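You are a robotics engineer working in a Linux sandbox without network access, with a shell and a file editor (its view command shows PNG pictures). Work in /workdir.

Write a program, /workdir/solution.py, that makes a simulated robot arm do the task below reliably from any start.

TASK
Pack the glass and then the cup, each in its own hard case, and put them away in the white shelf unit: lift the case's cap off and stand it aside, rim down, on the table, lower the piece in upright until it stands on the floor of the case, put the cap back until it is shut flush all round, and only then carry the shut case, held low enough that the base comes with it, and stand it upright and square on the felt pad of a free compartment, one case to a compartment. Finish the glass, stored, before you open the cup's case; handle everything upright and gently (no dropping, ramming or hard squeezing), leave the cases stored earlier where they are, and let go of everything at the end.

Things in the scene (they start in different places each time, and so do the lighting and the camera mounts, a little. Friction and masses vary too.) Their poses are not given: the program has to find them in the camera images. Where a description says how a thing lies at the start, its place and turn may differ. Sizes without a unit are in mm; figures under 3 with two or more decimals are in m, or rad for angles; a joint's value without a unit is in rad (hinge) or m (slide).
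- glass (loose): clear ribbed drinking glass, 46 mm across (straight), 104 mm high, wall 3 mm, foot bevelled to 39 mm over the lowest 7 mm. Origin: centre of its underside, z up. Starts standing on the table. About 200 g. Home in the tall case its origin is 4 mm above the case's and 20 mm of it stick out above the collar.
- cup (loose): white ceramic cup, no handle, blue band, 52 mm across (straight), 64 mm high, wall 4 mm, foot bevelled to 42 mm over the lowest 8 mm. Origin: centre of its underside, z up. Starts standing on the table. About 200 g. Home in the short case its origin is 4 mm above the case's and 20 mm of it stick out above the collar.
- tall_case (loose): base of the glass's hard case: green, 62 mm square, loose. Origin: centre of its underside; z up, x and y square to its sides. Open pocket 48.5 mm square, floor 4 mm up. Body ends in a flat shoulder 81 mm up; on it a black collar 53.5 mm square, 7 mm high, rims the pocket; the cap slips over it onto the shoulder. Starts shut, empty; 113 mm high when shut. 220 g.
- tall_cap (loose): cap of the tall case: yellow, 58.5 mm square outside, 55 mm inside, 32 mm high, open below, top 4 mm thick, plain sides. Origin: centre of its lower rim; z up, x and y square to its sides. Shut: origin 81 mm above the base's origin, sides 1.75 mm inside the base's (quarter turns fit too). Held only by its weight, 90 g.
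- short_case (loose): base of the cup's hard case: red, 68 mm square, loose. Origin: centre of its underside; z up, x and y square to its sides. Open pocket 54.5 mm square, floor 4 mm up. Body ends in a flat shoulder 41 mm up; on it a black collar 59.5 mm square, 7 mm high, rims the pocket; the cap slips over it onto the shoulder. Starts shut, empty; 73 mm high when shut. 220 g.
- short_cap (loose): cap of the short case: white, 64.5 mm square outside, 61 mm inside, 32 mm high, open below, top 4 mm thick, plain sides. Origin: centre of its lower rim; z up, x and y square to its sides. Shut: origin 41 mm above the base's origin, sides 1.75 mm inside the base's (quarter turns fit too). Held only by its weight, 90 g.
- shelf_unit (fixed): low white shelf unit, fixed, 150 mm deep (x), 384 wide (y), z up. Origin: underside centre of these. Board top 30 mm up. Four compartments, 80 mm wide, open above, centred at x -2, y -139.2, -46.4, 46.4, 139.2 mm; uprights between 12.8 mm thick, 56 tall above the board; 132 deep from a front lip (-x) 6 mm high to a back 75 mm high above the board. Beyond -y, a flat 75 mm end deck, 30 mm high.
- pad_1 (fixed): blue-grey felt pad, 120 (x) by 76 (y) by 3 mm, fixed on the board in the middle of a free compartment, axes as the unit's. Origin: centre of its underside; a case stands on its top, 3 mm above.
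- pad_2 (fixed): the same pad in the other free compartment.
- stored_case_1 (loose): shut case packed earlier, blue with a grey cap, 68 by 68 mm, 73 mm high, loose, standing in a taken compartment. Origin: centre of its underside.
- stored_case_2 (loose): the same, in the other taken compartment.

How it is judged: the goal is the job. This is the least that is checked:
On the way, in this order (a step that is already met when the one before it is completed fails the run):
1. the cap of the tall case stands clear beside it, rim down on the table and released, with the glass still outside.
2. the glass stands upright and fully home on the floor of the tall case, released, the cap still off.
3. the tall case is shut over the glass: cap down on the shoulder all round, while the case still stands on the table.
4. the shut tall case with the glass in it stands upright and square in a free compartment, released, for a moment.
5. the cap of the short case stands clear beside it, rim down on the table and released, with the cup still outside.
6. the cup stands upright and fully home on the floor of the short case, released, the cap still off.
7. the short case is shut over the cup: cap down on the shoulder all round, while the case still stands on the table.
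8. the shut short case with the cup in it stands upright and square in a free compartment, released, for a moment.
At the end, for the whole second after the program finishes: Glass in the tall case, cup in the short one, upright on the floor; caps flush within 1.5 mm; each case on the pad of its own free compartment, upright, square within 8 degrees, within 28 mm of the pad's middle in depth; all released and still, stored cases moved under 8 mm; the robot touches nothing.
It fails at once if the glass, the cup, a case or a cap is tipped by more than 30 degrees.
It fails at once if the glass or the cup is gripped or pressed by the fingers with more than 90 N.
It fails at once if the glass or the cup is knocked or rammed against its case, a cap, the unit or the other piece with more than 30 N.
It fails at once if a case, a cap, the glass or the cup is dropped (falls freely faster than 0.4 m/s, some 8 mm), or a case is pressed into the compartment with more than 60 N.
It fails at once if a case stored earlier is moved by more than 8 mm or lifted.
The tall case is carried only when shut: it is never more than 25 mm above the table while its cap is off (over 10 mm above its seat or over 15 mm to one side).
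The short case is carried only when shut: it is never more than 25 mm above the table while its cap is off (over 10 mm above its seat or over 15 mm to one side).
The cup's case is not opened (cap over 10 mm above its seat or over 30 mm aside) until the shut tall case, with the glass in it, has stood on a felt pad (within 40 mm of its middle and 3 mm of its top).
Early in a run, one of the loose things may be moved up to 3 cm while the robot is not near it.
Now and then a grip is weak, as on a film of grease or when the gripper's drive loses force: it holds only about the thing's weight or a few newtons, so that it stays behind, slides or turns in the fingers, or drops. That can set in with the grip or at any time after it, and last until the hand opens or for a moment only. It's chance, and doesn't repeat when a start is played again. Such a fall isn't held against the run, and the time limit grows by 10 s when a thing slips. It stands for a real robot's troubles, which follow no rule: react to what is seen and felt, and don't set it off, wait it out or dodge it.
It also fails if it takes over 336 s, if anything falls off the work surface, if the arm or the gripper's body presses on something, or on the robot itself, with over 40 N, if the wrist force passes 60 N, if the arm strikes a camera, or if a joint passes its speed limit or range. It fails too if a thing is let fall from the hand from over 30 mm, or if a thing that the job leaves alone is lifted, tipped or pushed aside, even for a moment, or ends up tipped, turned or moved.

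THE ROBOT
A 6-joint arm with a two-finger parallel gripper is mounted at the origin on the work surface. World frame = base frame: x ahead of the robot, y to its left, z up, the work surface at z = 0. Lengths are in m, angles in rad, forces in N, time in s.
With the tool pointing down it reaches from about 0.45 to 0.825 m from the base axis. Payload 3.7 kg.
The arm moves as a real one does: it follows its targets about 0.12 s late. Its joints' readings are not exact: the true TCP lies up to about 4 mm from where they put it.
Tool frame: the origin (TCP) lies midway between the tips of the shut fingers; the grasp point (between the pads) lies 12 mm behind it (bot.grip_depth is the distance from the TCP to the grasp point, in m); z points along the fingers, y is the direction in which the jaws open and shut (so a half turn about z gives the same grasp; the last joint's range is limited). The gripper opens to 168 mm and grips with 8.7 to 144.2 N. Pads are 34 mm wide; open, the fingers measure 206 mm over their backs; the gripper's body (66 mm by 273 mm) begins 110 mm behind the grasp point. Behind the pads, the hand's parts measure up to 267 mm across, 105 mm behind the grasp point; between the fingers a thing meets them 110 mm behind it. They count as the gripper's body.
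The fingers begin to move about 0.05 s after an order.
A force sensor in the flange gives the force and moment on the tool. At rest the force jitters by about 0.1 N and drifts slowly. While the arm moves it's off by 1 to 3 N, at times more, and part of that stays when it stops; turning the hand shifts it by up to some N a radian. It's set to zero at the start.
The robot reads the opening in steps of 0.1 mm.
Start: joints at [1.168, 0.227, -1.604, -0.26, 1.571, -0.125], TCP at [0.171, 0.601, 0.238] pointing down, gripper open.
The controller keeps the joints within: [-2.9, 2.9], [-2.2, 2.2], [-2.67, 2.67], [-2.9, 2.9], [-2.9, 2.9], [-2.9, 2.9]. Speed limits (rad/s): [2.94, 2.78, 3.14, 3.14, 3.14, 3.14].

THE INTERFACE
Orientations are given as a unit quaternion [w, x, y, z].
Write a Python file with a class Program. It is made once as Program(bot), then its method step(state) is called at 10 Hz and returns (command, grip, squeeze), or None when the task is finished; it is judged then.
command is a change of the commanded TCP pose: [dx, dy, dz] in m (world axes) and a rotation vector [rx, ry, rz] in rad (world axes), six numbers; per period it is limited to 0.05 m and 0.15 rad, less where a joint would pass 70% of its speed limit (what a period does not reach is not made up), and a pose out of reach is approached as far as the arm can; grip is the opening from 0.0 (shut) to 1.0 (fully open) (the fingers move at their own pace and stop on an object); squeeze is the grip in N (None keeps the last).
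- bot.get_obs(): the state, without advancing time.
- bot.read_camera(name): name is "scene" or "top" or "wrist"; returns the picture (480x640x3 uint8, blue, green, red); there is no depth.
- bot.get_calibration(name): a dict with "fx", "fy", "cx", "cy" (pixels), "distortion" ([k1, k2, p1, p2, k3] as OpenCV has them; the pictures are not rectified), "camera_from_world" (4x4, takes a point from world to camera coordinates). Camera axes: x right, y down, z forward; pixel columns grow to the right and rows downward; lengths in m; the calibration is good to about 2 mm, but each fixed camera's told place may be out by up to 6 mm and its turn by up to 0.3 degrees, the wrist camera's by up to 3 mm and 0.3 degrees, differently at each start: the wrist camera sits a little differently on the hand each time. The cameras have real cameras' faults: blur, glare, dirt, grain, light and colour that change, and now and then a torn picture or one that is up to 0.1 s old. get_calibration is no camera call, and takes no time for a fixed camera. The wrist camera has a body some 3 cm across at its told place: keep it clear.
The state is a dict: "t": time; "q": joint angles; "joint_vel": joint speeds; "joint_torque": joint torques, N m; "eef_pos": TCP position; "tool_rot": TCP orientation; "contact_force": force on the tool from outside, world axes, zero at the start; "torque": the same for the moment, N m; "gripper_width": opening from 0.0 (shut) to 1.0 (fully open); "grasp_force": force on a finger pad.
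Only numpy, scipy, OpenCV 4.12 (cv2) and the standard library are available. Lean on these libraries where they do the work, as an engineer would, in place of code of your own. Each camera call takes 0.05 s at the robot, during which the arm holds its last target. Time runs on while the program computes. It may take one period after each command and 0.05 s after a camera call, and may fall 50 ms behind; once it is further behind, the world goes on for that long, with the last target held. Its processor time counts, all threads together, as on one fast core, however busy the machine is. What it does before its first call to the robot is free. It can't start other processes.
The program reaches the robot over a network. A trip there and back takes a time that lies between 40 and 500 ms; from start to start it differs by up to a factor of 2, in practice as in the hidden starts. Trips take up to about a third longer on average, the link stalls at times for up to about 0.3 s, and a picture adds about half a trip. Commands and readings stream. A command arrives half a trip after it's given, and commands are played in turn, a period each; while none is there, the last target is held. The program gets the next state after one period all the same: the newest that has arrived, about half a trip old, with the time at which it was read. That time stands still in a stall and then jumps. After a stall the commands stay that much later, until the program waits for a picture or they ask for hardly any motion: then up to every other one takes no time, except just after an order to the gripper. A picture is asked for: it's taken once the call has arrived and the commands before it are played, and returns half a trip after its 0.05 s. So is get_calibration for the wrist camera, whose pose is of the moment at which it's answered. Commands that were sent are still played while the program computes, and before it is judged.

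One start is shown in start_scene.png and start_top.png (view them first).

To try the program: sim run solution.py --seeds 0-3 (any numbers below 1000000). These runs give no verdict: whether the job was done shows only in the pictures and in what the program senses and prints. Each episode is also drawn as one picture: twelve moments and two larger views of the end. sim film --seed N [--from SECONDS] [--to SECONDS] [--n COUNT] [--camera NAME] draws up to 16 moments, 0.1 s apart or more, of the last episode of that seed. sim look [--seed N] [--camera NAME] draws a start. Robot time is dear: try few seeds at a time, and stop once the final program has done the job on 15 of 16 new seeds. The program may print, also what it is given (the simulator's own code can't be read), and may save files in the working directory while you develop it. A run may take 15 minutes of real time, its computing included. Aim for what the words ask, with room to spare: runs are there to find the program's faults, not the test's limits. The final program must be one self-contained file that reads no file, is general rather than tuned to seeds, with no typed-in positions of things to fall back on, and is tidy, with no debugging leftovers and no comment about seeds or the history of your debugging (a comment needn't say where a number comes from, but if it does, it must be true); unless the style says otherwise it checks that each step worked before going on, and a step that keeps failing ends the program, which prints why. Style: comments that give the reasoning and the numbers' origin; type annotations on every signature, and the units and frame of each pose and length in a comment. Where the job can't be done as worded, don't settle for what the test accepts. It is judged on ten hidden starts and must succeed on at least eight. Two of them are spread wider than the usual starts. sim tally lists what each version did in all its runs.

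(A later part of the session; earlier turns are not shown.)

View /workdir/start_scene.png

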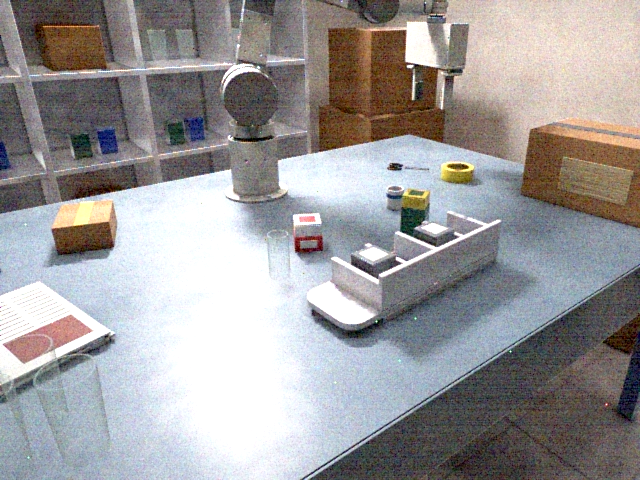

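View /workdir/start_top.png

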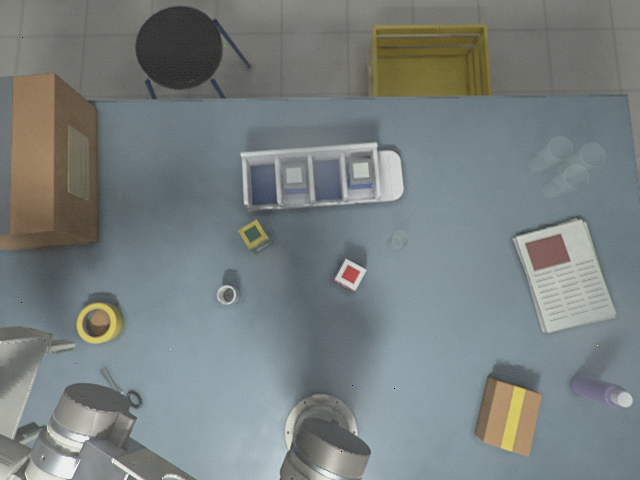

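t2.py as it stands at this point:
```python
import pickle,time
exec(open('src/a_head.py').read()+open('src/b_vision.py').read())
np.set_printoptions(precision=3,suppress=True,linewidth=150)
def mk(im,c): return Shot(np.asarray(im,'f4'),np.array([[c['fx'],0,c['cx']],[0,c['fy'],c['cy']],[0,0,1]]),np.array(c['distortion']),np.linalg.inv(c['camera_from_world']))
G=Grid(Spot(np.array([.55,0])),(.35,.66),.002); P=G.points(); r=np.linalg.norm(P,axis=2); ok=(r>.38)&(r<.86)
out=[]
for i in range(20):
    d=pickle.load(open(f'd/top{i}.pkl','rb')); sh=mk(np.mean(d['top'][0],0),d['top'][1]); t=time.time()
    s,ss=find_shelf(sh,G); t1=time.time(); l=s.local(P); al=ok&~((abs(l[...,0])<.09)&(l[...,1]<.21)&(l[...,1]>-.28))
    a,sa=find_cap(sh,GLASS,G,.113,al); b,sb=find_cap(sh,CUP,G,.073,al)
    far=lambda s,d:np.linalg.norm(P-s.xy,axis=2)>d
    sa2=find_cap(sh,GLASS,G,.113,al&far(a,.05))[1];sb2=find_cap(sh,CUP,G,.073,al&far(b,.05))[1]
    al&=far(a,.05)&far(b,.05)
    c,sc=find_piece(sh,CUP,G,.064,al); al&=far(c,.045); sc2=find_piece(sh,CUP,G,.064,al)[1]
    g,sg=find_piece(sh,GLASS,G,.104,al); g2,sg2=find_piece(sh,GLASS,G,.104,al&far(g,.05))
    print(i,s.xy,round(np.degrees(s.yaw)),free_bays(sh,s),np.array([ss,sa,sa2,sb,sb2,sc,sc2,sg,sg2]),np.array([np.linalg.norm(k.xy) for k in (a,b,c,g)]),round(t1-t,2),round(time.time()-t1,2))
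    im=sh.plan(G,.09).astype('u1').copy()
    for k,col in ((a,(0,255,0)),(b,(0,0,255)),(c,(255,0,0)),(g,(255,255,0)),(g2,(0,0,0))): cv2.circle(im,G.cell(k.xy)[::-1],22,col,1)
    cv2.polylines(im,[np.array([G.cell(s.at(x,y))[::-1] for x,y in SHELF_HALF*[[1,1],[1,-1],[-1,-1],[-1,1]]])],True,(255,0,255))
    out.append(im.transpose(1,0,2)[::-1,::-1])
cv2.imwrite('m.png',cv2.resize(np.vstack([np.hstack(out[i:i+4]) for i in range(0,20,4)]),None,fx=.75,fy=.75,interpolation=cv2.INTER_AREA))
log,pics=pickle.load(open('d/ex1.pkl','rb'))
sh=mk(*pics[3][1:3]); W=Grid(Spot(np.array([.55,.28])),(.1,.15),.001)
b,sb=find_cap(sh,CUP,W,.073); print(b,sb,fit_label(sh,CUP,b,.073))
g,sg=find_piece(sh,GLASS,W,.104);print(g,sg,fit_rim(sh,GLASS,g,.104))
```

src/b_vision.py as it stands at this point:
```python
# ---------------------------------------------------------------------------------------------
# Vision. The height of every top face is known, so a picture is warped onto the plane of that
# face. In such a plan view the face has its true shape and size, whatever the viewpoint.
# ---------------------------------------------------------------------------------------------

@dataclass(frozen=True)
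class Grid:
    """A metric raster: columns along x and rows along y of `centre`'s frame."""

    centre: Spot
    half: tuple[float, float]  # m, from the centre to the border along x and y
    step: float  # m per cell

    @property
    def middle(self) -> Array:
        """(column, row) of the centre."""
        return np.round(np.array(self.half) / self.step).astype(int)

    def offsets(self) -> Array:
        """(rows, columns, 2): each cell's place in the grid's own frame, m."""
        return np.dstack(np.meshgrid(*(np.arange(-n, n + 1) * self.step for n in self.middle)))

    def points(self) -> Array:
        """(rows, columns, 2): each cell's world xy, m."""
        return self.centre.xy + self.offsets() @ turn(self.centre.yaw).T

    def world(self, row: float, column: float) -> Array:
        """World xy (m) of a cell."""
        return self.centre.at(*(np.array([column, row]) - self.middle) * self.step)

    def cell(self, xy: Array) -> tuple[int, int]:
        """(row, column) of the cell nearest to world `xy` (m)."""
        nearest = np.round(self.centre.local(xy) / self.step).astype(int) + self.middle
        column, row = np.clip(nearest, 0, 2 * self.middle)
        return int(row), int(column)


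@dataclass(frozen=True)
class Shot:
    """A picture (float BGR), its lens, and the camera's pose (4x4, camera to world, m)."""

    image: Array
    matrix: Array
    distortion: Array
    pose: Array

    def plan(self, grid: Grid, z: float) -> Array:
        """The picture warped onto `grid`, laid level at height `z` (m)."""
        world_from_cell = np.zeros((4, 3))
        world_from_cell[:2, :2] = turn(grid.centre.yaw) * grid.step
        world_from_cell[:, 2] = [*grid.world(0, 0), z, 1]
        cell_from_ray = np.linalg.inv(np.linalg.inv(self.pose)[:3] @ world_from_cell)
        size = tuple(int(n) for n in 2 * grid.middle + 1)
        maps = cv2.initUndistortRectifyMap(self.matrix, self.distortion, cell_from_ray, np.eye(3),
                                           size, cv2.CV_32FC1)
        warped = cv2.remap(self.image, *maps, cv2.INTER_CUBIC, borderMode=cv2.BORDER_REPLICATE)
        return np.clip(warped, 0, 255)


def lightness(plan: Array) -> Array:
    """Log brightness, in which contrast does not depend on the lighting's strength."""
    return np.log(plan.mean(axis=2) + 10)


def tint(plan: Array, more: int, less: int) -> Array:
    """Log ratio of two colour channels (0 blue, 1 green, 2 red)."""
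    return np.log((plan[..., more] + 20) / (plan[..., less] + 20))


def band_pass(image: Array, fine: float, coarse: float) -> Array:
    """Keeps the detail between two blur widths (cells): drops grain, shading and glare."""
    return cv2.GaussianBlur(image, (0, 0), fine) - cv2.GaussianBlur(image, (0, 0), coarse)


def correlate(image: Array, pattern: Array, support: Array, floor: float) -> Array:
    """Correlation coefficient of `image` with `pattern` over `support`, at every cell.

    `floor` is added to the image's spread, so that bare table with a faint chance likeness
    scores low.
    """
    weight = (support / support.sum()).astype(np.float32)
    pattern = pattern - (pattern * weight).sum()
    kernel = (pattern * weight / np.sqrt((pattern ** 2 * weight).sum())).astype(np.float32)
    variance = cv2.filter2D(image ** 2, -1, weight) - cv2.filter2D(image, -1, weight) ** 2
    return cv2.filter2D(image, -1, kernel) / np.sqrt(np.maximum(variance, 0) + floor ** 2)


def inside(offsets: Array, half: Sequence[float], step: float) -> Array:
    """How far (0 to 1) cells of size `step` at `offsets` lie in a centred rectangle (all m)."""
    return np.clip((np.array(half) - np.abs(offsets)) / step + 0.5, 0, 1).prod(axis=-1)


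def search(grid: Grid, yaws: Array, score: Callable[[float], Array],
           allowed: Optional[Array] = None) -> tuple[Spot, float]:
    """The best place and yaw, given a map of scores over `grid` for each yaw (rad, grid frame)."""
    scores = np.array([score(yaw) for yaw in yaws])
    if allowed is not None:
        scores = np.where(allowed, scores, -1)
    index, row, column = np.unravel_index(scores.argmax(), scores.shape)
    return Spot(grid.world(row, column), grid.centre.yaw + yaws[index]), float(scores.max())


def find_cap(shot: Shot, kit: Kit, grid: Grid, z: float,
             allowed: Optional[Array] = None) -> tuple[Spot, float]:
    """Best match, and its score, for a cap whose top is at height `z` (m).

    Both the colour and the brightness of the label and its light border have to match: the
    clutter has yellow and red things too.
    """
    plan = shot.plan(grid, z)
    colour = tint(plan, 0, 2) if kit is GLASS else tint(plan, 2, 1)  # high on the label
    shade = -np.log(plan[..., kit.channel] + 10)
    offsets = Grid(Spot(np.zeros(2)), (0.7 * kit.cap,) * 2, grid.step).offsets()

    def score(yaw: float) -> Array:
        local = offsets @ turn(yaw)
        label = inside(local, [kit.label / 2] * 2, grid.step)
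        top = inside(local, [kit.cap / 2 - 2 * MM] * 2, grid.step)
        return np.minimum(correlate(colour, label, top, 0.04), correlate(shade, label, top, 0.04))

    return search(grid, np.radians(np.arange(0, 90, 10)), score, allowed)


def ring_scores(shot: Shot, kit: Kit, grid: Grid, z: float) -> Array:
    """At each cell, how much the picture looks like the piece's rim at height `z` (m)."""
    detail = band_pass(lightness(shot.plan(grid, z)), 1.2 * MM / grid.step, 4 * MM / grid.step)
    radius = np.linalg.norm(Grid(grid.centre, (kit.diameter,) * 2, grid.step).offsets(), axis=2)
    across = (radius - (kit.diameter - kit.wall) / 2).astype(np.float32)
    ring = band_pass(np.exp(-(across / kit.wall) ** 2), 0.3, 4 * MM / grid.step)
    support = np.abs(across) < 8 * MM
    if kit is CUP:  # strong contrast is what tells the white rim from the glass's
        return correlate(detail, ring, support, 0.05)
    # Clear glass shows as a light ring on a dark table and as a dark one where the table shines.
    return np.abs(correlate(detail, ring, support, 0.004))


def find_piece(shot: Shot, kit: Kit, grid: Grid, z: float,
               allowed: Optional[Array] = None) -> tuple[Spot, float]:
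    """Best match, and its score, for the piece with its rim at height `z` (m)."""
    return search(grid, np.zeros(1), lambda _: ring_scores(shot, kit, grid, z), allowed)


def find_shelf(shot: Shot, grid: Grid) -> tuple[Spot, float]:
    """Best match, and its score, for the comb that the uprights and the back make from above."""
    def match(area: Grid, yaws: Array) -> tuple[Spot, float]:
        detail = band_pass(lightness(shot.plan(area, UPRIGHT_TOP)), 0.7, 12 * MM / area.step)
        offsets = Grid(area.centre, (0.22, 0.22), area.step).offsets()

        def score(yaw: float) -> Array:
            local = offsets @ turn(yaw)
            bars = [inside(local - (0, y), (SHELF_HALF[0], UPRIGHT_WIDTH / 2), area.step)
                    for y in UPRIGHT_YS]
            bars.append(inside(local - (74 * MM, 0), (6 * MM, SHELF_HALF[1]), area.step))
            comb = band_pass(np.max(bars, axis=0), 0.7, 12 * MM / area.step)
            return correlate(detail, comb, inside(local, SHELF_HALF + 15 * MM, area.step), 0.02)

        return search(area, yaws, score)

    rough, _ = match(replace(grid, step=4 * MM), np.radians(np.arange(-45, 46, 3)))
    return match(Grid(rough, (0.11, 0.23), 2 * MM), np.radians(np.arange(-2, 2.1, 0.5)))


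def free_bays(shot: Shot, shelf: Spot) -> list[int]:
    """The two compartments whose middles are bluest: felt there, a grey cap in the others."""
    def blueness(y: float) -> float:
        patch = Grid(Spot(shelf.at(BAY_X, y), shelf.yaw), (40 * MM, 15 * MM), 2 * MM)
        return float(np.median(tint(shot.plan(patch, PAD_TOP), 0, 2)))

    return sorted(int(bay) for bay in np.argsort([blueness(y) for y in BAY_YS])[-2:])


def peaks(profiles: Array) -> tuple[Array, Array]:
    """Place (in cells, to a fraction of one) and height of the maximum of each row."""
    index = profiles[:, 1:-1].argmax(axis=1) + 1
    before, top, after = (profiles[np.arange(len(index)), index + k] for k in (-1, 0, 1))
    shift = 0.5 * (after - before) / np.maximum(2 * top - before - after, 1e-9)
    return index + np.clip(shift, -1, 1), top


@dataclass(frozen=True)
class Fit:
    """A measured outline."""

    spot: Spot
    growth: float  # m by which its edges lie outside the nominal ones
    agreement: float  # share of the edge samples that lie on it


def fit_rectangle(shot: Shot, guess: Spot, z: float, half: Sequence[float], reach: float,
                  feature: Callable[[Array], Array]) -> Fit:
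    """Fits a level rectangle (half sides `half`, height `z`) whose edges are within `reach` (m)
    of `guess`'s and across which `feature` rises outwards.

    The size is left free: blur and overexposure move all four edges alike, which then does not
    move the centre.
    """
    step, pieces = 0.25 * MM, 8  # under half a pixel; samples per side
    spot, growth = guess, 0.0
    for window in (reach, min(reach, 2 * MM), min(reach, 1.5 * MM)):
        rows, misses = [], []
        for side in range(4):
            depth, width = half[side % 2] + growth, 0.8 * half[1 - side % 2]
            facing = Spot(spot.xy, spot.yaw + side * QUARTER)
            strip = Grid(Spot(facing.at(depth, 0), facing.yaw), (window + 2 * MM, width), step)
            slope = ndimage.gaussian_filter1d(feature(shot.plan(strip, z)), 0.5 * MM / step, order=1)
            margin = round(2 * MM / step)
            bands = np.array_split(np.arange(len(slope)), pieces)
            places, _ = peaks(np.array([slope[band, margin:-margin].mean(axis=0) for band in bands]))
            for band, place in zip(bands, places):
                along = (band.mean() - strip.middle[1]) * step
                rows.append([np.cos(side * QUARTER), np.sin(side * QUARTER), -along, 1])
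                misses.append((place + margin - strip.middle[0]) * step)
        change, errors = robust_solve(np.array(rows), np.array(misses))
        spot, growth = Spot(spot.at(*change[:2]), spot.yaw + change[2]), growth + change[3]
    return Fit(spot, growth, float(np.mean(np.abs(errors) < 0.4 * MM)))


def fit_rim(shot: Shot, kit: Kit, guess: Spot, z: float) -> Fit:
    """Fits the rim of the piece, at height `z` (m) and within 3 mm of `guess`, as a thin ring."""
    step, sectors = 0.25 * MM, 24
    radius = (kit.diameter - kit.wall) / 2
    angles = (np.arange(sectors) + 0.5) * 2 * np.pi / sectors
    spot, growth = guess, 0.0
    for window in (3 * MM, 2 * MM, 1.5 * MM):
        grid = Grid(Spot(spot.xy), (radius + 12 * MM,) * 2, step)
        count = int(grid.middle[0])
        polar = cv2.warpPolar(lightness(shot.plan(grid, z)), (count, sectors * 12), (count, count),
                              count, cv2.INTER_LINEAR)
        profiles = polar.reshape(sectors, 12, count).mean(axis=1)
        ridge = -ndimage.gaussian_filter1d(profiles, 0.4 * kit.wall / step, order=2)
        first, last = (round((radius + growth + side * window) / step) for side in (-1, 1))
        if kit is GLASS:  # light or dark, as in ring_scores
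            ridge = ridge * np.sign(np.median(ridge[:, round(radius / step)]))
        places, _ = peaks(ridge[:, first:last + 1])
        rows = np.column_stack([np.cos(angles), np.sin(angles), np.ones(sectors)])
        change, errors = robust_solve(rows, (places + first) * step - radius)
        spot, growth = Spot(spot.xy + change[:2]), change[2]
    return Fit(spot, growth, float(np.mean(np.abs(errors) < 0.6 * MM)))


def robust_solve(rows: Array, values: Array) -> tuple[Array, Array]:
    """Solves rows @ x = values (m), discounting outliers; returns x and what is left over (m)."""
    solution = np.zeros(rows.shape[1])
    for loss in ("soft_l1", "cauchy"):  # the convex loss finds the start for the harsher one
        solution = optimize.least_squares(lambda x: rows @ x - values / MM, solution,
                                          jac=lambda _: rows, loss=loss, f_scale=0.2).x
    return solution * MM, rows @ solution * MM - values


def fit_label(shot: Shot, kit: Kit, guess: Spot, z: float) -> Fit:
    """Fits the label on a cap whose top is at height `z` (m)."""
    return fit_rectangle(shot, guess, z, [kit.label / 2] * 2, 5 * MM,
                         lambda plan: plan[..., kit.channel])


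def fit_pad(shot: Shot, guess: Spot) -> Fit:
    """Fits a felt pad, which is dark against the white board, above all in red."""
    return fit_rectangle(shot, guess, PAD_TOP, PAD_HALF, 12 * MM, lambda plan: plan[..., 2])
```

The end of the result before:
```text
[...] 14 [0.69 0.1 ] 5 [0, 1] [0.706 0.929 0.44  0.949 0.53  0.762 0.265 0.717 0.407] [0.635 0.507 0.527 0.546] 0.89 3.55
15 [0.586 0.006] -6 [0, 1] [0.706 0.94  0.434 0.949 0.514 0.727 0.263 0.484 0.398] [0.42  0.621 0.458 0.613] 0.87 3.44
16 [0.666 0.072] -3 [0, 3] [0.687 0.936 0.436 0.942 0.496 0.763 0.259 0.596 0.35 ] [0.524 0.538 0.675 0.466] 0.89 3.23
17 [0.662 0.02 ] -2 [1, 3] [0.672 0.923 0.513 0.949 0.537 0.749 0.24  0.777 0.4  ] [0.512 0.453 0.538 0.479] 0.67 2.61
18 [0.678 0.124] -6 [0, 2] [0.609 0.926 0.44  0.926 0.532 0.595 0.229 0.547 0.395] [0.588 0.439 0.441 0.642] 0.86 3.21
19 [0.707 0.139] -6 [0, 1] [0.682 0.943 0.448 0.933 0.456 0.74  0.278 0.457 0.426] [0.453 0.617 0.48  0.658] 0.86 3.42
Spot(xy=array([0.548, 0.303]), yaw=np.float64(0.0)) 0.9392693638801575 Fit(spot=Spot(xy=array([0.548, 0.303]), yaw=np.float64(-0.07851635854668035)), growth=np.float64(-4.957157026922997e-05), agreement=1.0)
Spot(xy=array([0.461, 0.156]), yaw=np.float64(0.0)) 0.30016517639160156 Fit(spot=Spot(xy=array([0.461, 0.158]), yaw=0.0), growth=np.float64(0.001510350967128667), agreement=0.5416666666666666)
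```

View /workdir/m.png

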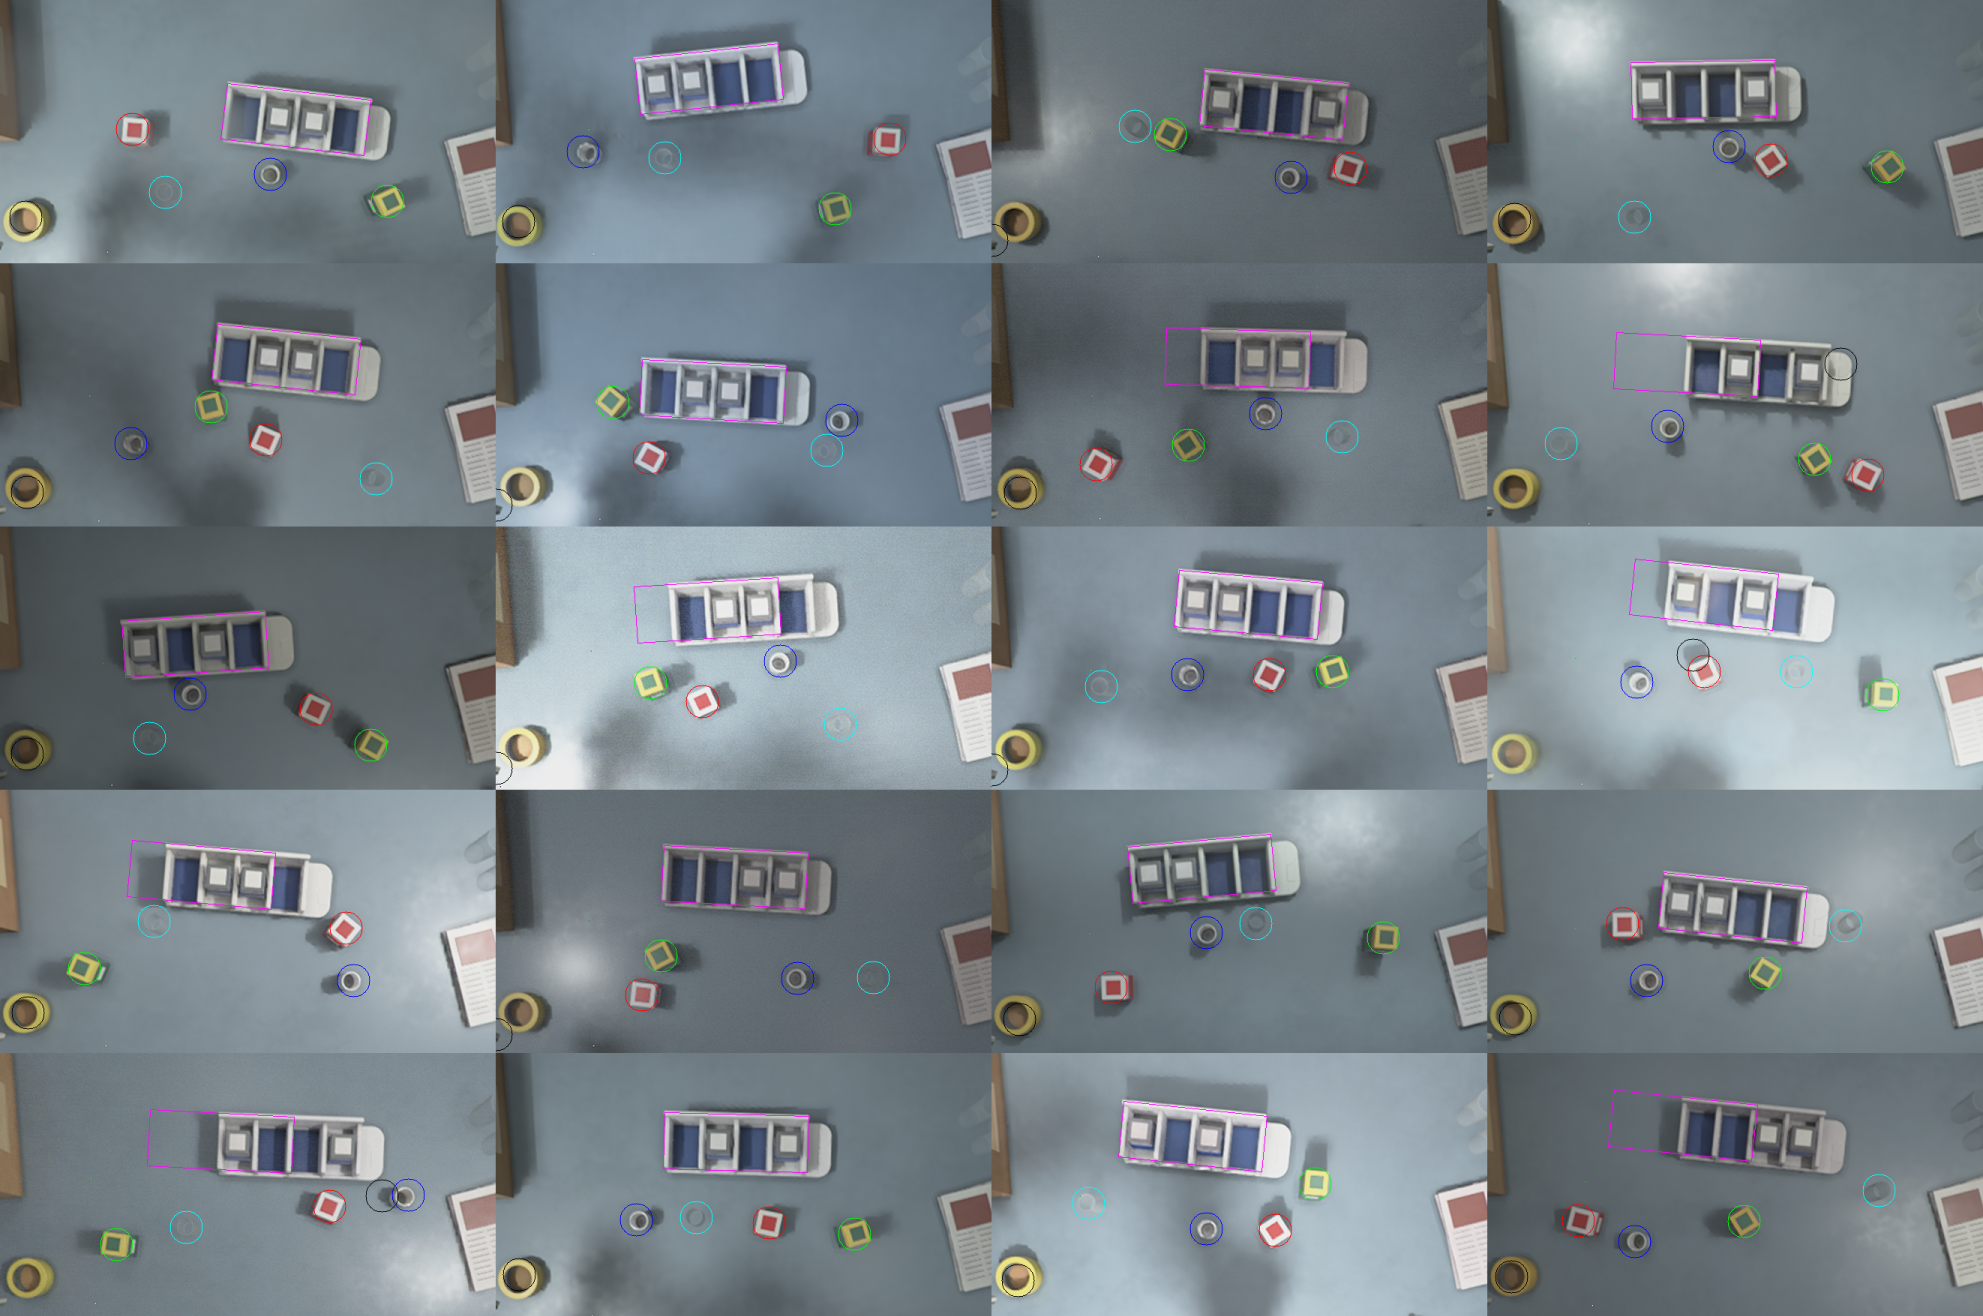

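```bash
cd /workdir; python3 - <<'E'
s=open('src/b_vision.py').read()
s=s.replace("def match(area: Grid, yaws: Array) -> tuple[Spot, float]:","def match(area: Grid, yaws: Array, within: float) -> tuple[Spot, float]:")
s=s.replace("inside(local, SHELF_HALF + 15 * MM, area.step), 0.02)\n\n        return search(area, yaws, score)","inside(local, SHELF_HALF + 15 * MM, area.step), 0.2)\n\n        return search(area, yaws, score, np.linalg.norm(area.offsets(), axis=2) < within)")
s=s.replace("np.arange(-45, 46, 3)))","np.arange(-45, 46, 3)), np.inf)").replace("np.arange(-2, 2.1, 0.5)))","np.arange(-2, 2.1, 0.5)), 10 * MM)")
s=s.replace("    scores = np.array([score(yaw) for yaw in yaws])","    scores = np.array([score(yaw) for yaw in yaws])")
open('src/b_vision.py','w').write(s)
E
python3 t2.py | cut -c1-70
python3 - <<'E'
import pickle,numpy as np
from scipy.optimize import least_squares
log,_=pickle.load(open('/workdir/d/ex1.pkl','rb'))
q=np.array([l['q'] for l in log]);p=np.array([l['eef_pos'] for l in log])
def f(x):
    a,b,c,d,e,g=x
    r=a*np.sin(q[:,1])+b*np.sin(q[:,1]-q[:,2]+g)+c; z=a*np.cos(q[:,1])+b*np.cos(q[:,1]-q[:,2]+g)+d
    return np.r_[r*np.cos(q[:,0])-e*np.sin(q[:,0])-p[:,0],r*np.sin(q[:,0])+e*np.cos(q[:,0])-p[:,1],z-p[:,2]]
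s=least_squares(f,[.4,.4,.1,0,.07,0]);print(s.x,np.abs(s.fun).max())
np.set_printoptions(precision=4,suppress=True,linewidth=170)
for l in log[25:42]: print(l['t'],l['eef_pos'],l['contact_force'],np.abs(l['joint_vel']).max())
E
```

```text
0 [ 0.582 -0.128] -6 [0, 3] [0.448 0.936 0.5   0.937 0.53  0.714 0.276
1 [0.69  0.092] 6 [0, 1] [0.481 0.929 0.502 0.943 0.527 0.585 0.245 0.
2 [ 0.622 -0.092] -6 [1, 2] [0.468 0.929 0.462 0.943 0.532 0.728 0.255
3 [0.662 0.084] 1 [1, 2] [0.51  0.943 0.474 0.941 0.516 0.78  0.265 0.
4 [ 0.644 -0.102] -6 [0, 3] [0.458 0.937 0.459 0.946 0.537 0.425 0.243
5 [0.56  0.082] -3 [0, 3] [0.485 0.94  0.368 0.948 0.517 0.714 0.248 0
6 [ 0.646 -0.09 ] -2 [0, 3] [0.425 0.93  0.471 0.95  0.533 0.707 0.242
7 [ 0.62  -0.058] -4 [1, 3] [0.494 0.929 0.46  0.952 0.532 0.722 0.266
8 [0.586 0.14 ] 4 [0, 2] [0.442 0.931 0.447 0.948 0.531 0.713 0.273 0.
9 [0.682 0.004] 4 [0, 3] [0.4   0.919 0.431 0.905 0.535 0.657 0.244 0.
10 [ 0.692 -0.024] -5 [0, 1] [0.48  0.938 0.454 0.944 0.526 0.619 0.23
11 [ 0.71  -0.008] -6 [0, 2] [0.376 0.904 0.433 0.905 0.529 0.593 0.21
12 [0.666 0.032] -4 [0, 3] [0.453 0.934 0.448 0.938 0.49  0.748 0.232 
13 [0.668 0.024] -3 [2, 3] [0.461 0.942 0.475 0.942 0.505 0.772 0.213 
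14 [0.69 0.1 ] 5 [0, 1] [0.496 0.929 0.44  0.949 0.53  0.762 0.265 0.7
15 [0.586 0.006] -6 [0, 1] [0.502 0.94  0.434 0.949 0.514 0.727 0.263 
16 [ 0.658 -0.112] -2 [1, 2] [0.466 0.936 0.436 0.942 0.496 0.763 0.25
17 [0.662 0.02 ] -2 [1, 3] [0.481 0.923 0.513 0.949 0.537 0.749 0.24  
18 [0.678 0.124] -6 [0, 2] [0.407 0.926 0.44  0.926 0.532 0.595 0.229 
19 [ 0.688 -0.044] -6 [2, 3] [0.458 0.943 0.448 0.933 0.456 0.74  0.27
Spot(xy=array([0.548, 0.303]), yaw=np.float64(0.0)) 0.9392693638801575
Spot(xy=array([0.461, 0.156]), yaw=np.float64(0.0)) 0.3001651763916015
[ 0.33443111  0.32587648  0.23061498 -0.00308185  0.07812487  0.00050061] 0.001134392651180871
2.9083 [0.4588 0.3379 0.2498] [ 7.8084 -7.3309 -0.2474] 0.2542198639624967
3.0083 [0.4695 0.3284 0.2499] [ 6.2195 -7.9139 -0.2688] 0.21877502400258364
3.1083 [0.4787 0.32   0.25  ] [ 8.0973 -6.7114 -0.5013] 0.18594930048025257
3.2083 [0.4864 0.3129 0.2502] [ 7.2113 -8.2198 -0.3767] 0.15093359916712273
3.3083 [0.4926 0.3074 0.2505] [ 7.7441 -8.501  -0.7385] 0.11414886165395335
3.4083 [0.4969 0.3035 0.2506] [ 6.6616 -8.3069 -0.1612] 0.07254224762190832
3.5083 [0.4993 0.3013 0.2508] [ 7.2771 -7.6617 -0.3374] 0.03160087121081237
3.6083 [0.5    0.3007 0.2508] [ 6.7135 -7.6603 -0.5844] 0.006394404704359694
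3.7083 [0.5    0.3007 0.2509] [ 6.6848 -7.6309 -0.6083] 0.0037301572370499795
3.8083 [0.5    0.3007 0.2509] [ 6.5871 -7.7108 -0.7034] 0.0038235386326350633
3.9083 [0.5    0.3007 0.2509] [ 6.8199 -7.525  -0.5488] 0.007022488902921607
4.0083 [0.5    0.3007 0.251 ] [ 6.7694 -7.4719 -0.4505] 0.0023267681741770707
4.1083 [0.5001 0.3006 0.251 ] [ 6.7327 -7.513  -0.3523] 0.0016991360975252277
4.2083 [0.5001 0.3005 0.251 ] [ 6.7898 -7.6056 -0.4381] 0.0021120857247819147
4.3083 [0.5002 0.3005 0.251 ] [ 6.9585 -7.6232 -0.678 ] 0.002836935892720063
4.4083 [0.5002 0.3005 0.251 ] [ 6.9316 -7.5026 -0.4525] 0.0038424607497692005
4.95 [0.5002 0.3004 0.2509] [ 6.8183 -7.508  -0.4937] 0.0034102772226733257
```

```bash
cd /workdir; cat > ex3_tail.py <<'E'
import pickle,os
np.set_printoptions(precision=4,suppress=True,linewidth=170)
def mk(im,c): return Shot(np.asarray(im,'f4'),np.array([[c['fx'],0,c['cx']],[0,c['fy'],c['cy']],[0,0,1]]),np.array(c['distortion']),np.linalg.inv(c['camera_from_world']))
def RR(y): return Rotation.from_euler('z',y)*Rotation.from_euler('x',np.pi)
class Program:
    def __init__(s,bot):
        s.bot=bot; s.g=s.run(); s.log=[]; s.pics=[]; s.grip=1; s.sq=15; s.tag=''
    def step(s,st):
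        s.st=st; s.log.append(dict(st,tag=s.tag,goal=getattr(s,'p',np.zeros(4)).copy()))
        try: return next(s.g)
        except StopIteration:
            i=0
            while os.path.exists(f'd/ex3_{i}.pkl'): i+=1
            pickle.dump((s.log,s.pics),open(f'd/ex3_{i}.pkl','wb')); return None
    def pic(s,tag):
        im=[s.bot.read_camera('wrist') for i in range(3)]; c=s.bot.get_calibration('wrist'); o=s.bot.get_obs()
        s.pics.append((tag,im,c,o)); return mk(np.median(im,0),c)
    def to(s,p):
        d=p-s.p; s.p=np.array(p); return np.r_[d[:3],0,0,d[3]],s.grip,s.sq
    def wait(s,n):
        for i in range(n): yield s.to(s.p)
    def move(s,xy,z,yaw,v=.2):
        p=np.r_[xy,z,yaw]; p0=s.p.copy(); n=int(max(np.linalg.norm((p-p0)[:3])/v,abs(yaw-p0[3])/.8,.4)*10)+1
        for i in range(1,n+1):
            u=i/n; yield s.to(p0+(p-p0)*u*u*(3-2*u))
        yield from s.wait(5)
    def down(s,zmin,tag,th=3):
        s.tag=tag; f0=s.st['contact_force'][2]
        while s.p[2]>zmin and s.st['contact_force'][2]-f0<th: yield s.to(s.p-[0,0,.0005,0])
        yield from s.wait(5); s.tag=''
        print(tag,s.p,s.st['eef_pos'],s.st['contact_force'][2]-f0)
    def jaw(s,w,n=10):
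        s.grip=w/.168; s.tag='jaw'; yield from s.wait(n); s.tag=''
    def run(s):
        b=s.bot; sh=mk(np.mean([b.read_camera('top') for i in range(5)],0),b.get_calibration('top'))
        G=Grid(Spot(np.array([.55,0])),(.25,.55),.002); P=G.points()
        shelf,_=find_shelf(sh,G); l=shelf.local(P); al=~((abs(l[...,0])<.09)&(l[...,1]<.21)&(l[...,1]>-.28))
        case={k:find_cap(sh,k,G,k.shoulder+.032,al)[0] for k in (GLASS,CUP)}
        far=lambda q,d:np.linalg.norm(P-q.xy,axis=2)>d
        al&=far(case[GLASS],.05)&far(case[CUP],.05)
        pc={CUP:find_piece(sh,CUP,G,.064,al)[0]}; pc[GLASS]=find_piece(sh,GLASS,G,.104,al&far(pc[CUP],.05))[0]
        yield np.zeros(6),1,None
        R0=Rotation.from_quat(s.st['tool_rot'],scalar_first=True); m=R0.as_matrix(); y=np.arctan2(m[1,0],m[0,0])
        s.p=np.r_[s.st['eef_pos'],y]; yield from s.wait(3)
        yield np.r_[s.p[:3]-s.st['eef_pos'],(RR(y)*Rotation.from_quat(s.st['tool_rot'],scalar_first=True).inv()).as_rotvec()],1,None
        yield from s.move([.5,.2],.2,.4)
        def view(xy,z,yaw,off,tag):
            yield from s.move(xy-turn(yaw)@[off,0],z,yaw); return s.pic(tag)
        c=case[GLASS]; az=np.arctan2(c.xy[1],c.xy[0])
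        for z,dy,off in ((.17,0,0),(.17,1.5,0),(.17,1.5,.09),(.17,-1.5,.09),(.17,-1.5,0),(.25,-1.5,0),(.25,0,0.05),(.17,0,0),(.17,0,0.05)):
            sh=yield from view(c.xy,z,az+dy,off,'cal'); g,sc=find_cap(sh,GLASS,Grid(c,(.07,.07),.001),.113); f=fit_label(sh,GLASS,g,.113); print(z,dy,off,sc,f)
        for i in free_bays(mk(np.mean([b.read_camera('top') for i in range(1)],0),b.get_calibration('top')),shelf)[:1]:
            yield from view(shelf.at(BAY_X,BAY_YS[i]),.17,shelf.yaw+QUARTER,.092,'pad')
        for k in (GLASS,CUP):
            yield from s.move(s.p[:2],.17,s.p[3])
            top=k.shoulder+.032; c=case[k]; az=np.arctan2(c.xy[1],c.xy[0]); yaw=az+wrap(c.yaw-az,QUARTER)
            sh=yield from view(c.xy,.17,yaw,0,'cap'); c=fit_label(sh,k,find_cap(sh,k,Grid(c,(.07,.07),.001),top)[0],top).spot; yaw=az+wrap(c.yaw-az,QUARTER)
            park=turn(.25*(1 if k is GLASS else -1))@c.xy*(1 if k is GLASS else .9) if False else (np.array([.44,-.2]) if k is GLASS else np.array([.44,.36]))
            yield from s.jaw(0,1); yield from s.move(park,.17,yaw); yield from s.move(park,.01,yaw); yield from s.down(-.006,'table'); yield from s.move(park,.17,yaw)
            yield from s.jaw(k.cap+.016,1)
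            yield from s.move(c.xy,.17,yaw); yield from s.move(c.xy,k.shoulder+.012,yaw,.1); s.pic('pre')
            yield from s.jaw(k.cap-.003,12); s.pic('held'); print(s.st['grasp_force'],s.st['gripper_width']*168)
            yield from s.move(c.xy,.17,yaw,.1); s.pic('held'); yield from s.move(park,.17,yaw); yield from s.move(park,.018,yaw,.1); yield from s.down(.005,'park')
            yield from s.jaw(k.cap+.016,8); yield from s.move(park,.17,yaw); s.pic('parked')
            yield from s.jaw(.168,1)
            yield from view(c.xy,.17,yaw,.092,'base'); sh=yield from view(c.xy,.17,yaw,0,'base')
            p=pc[k]
            yield from view(p.xy,.17,0,.04,'piece'); sh=yield from view(p.xy,.17,0,0,'piece')
            p,sc=find_piece(sh,k,Grid(p,(.09,.09),.001),k.height); f=fit_rim(sh,k,p,k.height); print(sc,f); p=f.spot
            yield from s.jaw(k.diameter+.016,8); yield from s.move(p.xy,k.height-.013,0,.1); s.pic('pre')
            yield from s.jaw(0,12); s.pic('held'); print(s.st['grasp_force'],s.st['gripper_width']*168)
            yield from s.move(p.xy,.23,0,.1); s.pic('held'); yield from s.move(c.xy,.23,yaw); z=k.height-.013
            yield from s.move(c.xy,z+k.shoulder+.012,yaw,.1); s.pic('held'); s.tag='in'
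            yield from s.down(z+k.shoulder-.005,'entry',6); yield from s.move(c.xy,z+.010,yaw,.04); yield from s.down(z-.002,'floor')
            yield from s.jaw(k.diameter+.016,8); yield from s.move(c.xy,.17,yaw); yield from s.jaw(.168,8); s.pic('full'); yield from view(c.xy,.17,yaw,.092,'full')
E
cat src/a_head.py src/b_vision.py ex3_tail.py > ex3.py; time sim run ex3.py --seeds 0
cat > show.py <<'E'
import pickle,cv2,numpy as np,sys
log,pics=pickle.load(open(sys.argv[1],'rb'))
im=[]
for t,i,c,o in pics[7:]:
    a=np.median(i,0).astype('u1')[40:390,160:480].copy(); cv2.putText(a,t,(5,20),0,.6,(0,0,255),2); im.append(a)
while len(im)%6: im.append(im[0]*0)
cv2.imwrite('m.png',np.vstack([np.hstack(im[i:i+6]) for i in range(0,len(im),6)]))
E
python3 show.py d/ex3_0.pkl
```

View /workdir/m.png

```text
seed 0: stopped at 43.30 s: the force at the wrist passed 60 N (43.3 s, 2.33 s of it while the program computed)
  peaks (forces smoothed over 0.04 s; joint_speed as a share of its limit): {'wrist_N': 61.49, 'joint_speed': 0.42}
  printed:
    0.17 0 0 0.9307764172554016 Fit(spot=Spot(xy=array([ 0.3577, -0.3743]), yaw=np.float64(2.014416160755287)), growth=np.float64(0.00028432824891340137), agreement=1.0)
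    0.17 1.5 0 0.9085537791252136 Fit(spot=Spot(xy=array([ 0.3586, -0.3756]), yaw=np.float64(0.44561285094662223)), growth=np.float64(0.0003159815925340261), agreement=1.0)
    0.17 1.5 0.09 0.9292937517166138 Fit(spot=Spot(xy=array([ 0.3584, -0.376 ]), yaw=np.float64(2.013408860584034)), growth=np.float64(0.0002254615617044181), agreement=1.0)
    0.17 -1.5 0.09 0.9173959493637085 Fit(spot=Spot(xy=array([ 0.3592, -0.3732]), yaw=np.float64(0.44374876332166285)), growth=np.float64(0.0002831114316757139), agreement=1.0)
    0.17 -1.5 0 0.9310380220413208 Fit(spot=Spot(xy=array([ 0.3589, -0.3737]), yaw=np.float64(2.0141877320454924)), growth=np.float64(0.0002846460962880764), agreement=1.0)
    0.25 -1.5 0 0.932196855545044 Fit(spot=Spot(xy=array([ 0.3596, -0.3731]), yaw=np.float64(2.0155017330012894)), growth=np.float64(0.00019828945349959339), agreement=1.0)
    0.25 0 0.05 0.9319968223571777 Fit(spot=Spot(xy=array([ 0.358 , -0.3737]), yaw=np.float64(2.0144281701605284)), growth=np.float64(0.00015190616014753593), agreement=1.0)
    0.17 0 0 0.9349426031112671 Fit(spot=Spot(xy=array([ 0.358 , -0.3742]), yaw=np.float64(2.016217977207032)), growth=np.float64(0.00026136002701019), agreement=1.0)
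    0.17 0 0.05 0.9328504204750061 Fit(spot=Spot(xy=array([ 0.3579, -0.374 ]), yaw=np.float64(2.014317090825824)), growth=np.float64(0.0002179950386078121), agreement=1.0)
seed 0 drawn, picture: /workdir/pics/film_23_0.png
1 run

real	0m59.170s
user	0m0.031s
sys	0m0.016s
Traceback (most recent call last):
  File "/workdir/show.py", line 2, in <module>
    log,pics=pickle.load(open(sys.argv[1],'rb'))
                         ~~~~^^^^^^^^^^^^^^^^^^
FileNotFoundError: [Errno 2] No such file or directory: 'd/ex3_0.pkl'
```

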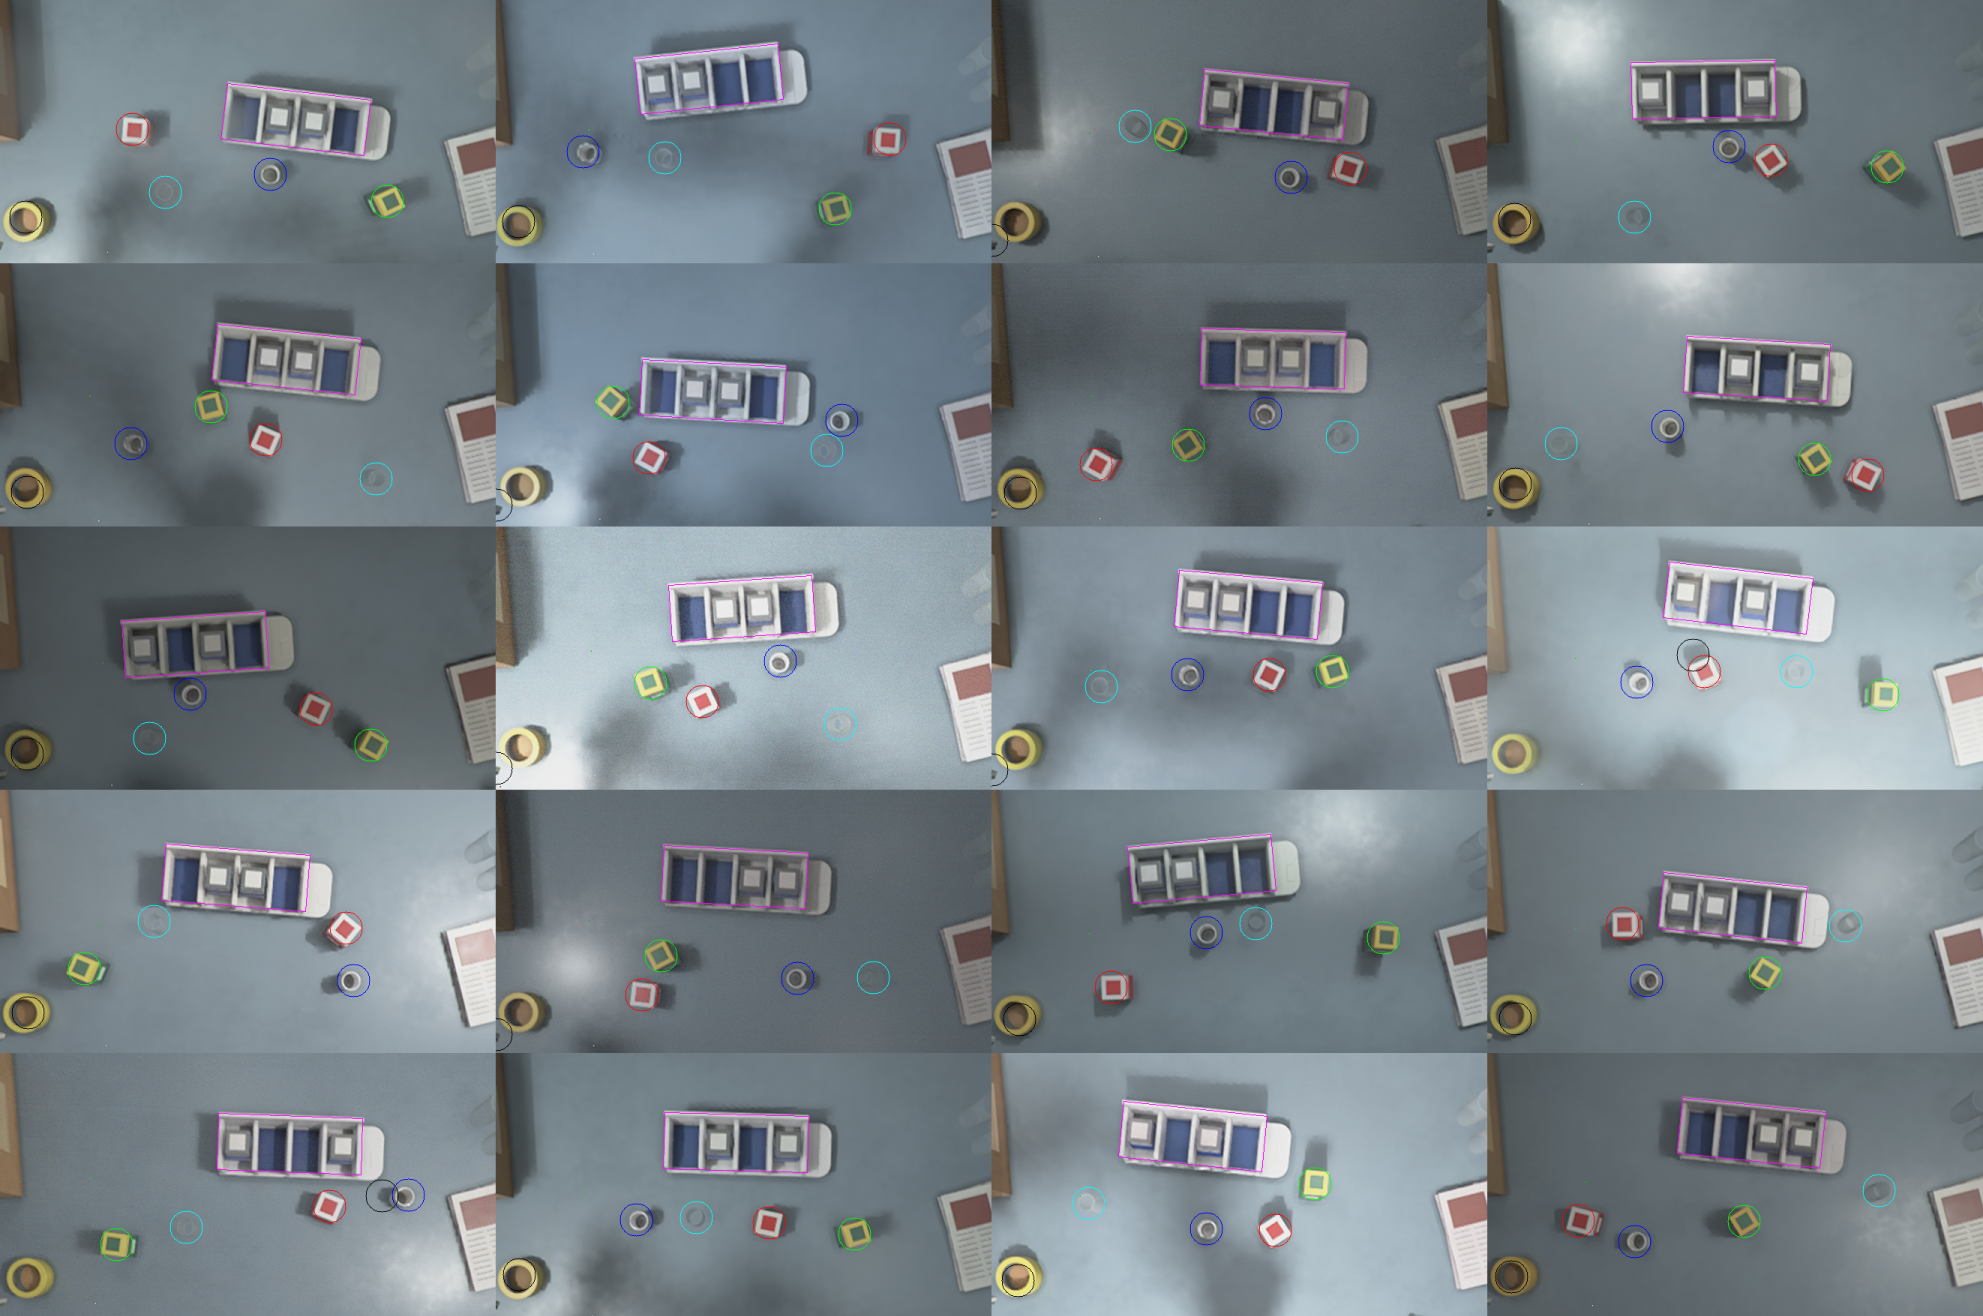

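```bash
cd /workdir; sim film --seed 0 --from 40 --to 43.3 --n 8 --camera scene
```

View /workdir/pics/film_23_0.png

```text
picture: /workdir/pics/part_0_0.png
```

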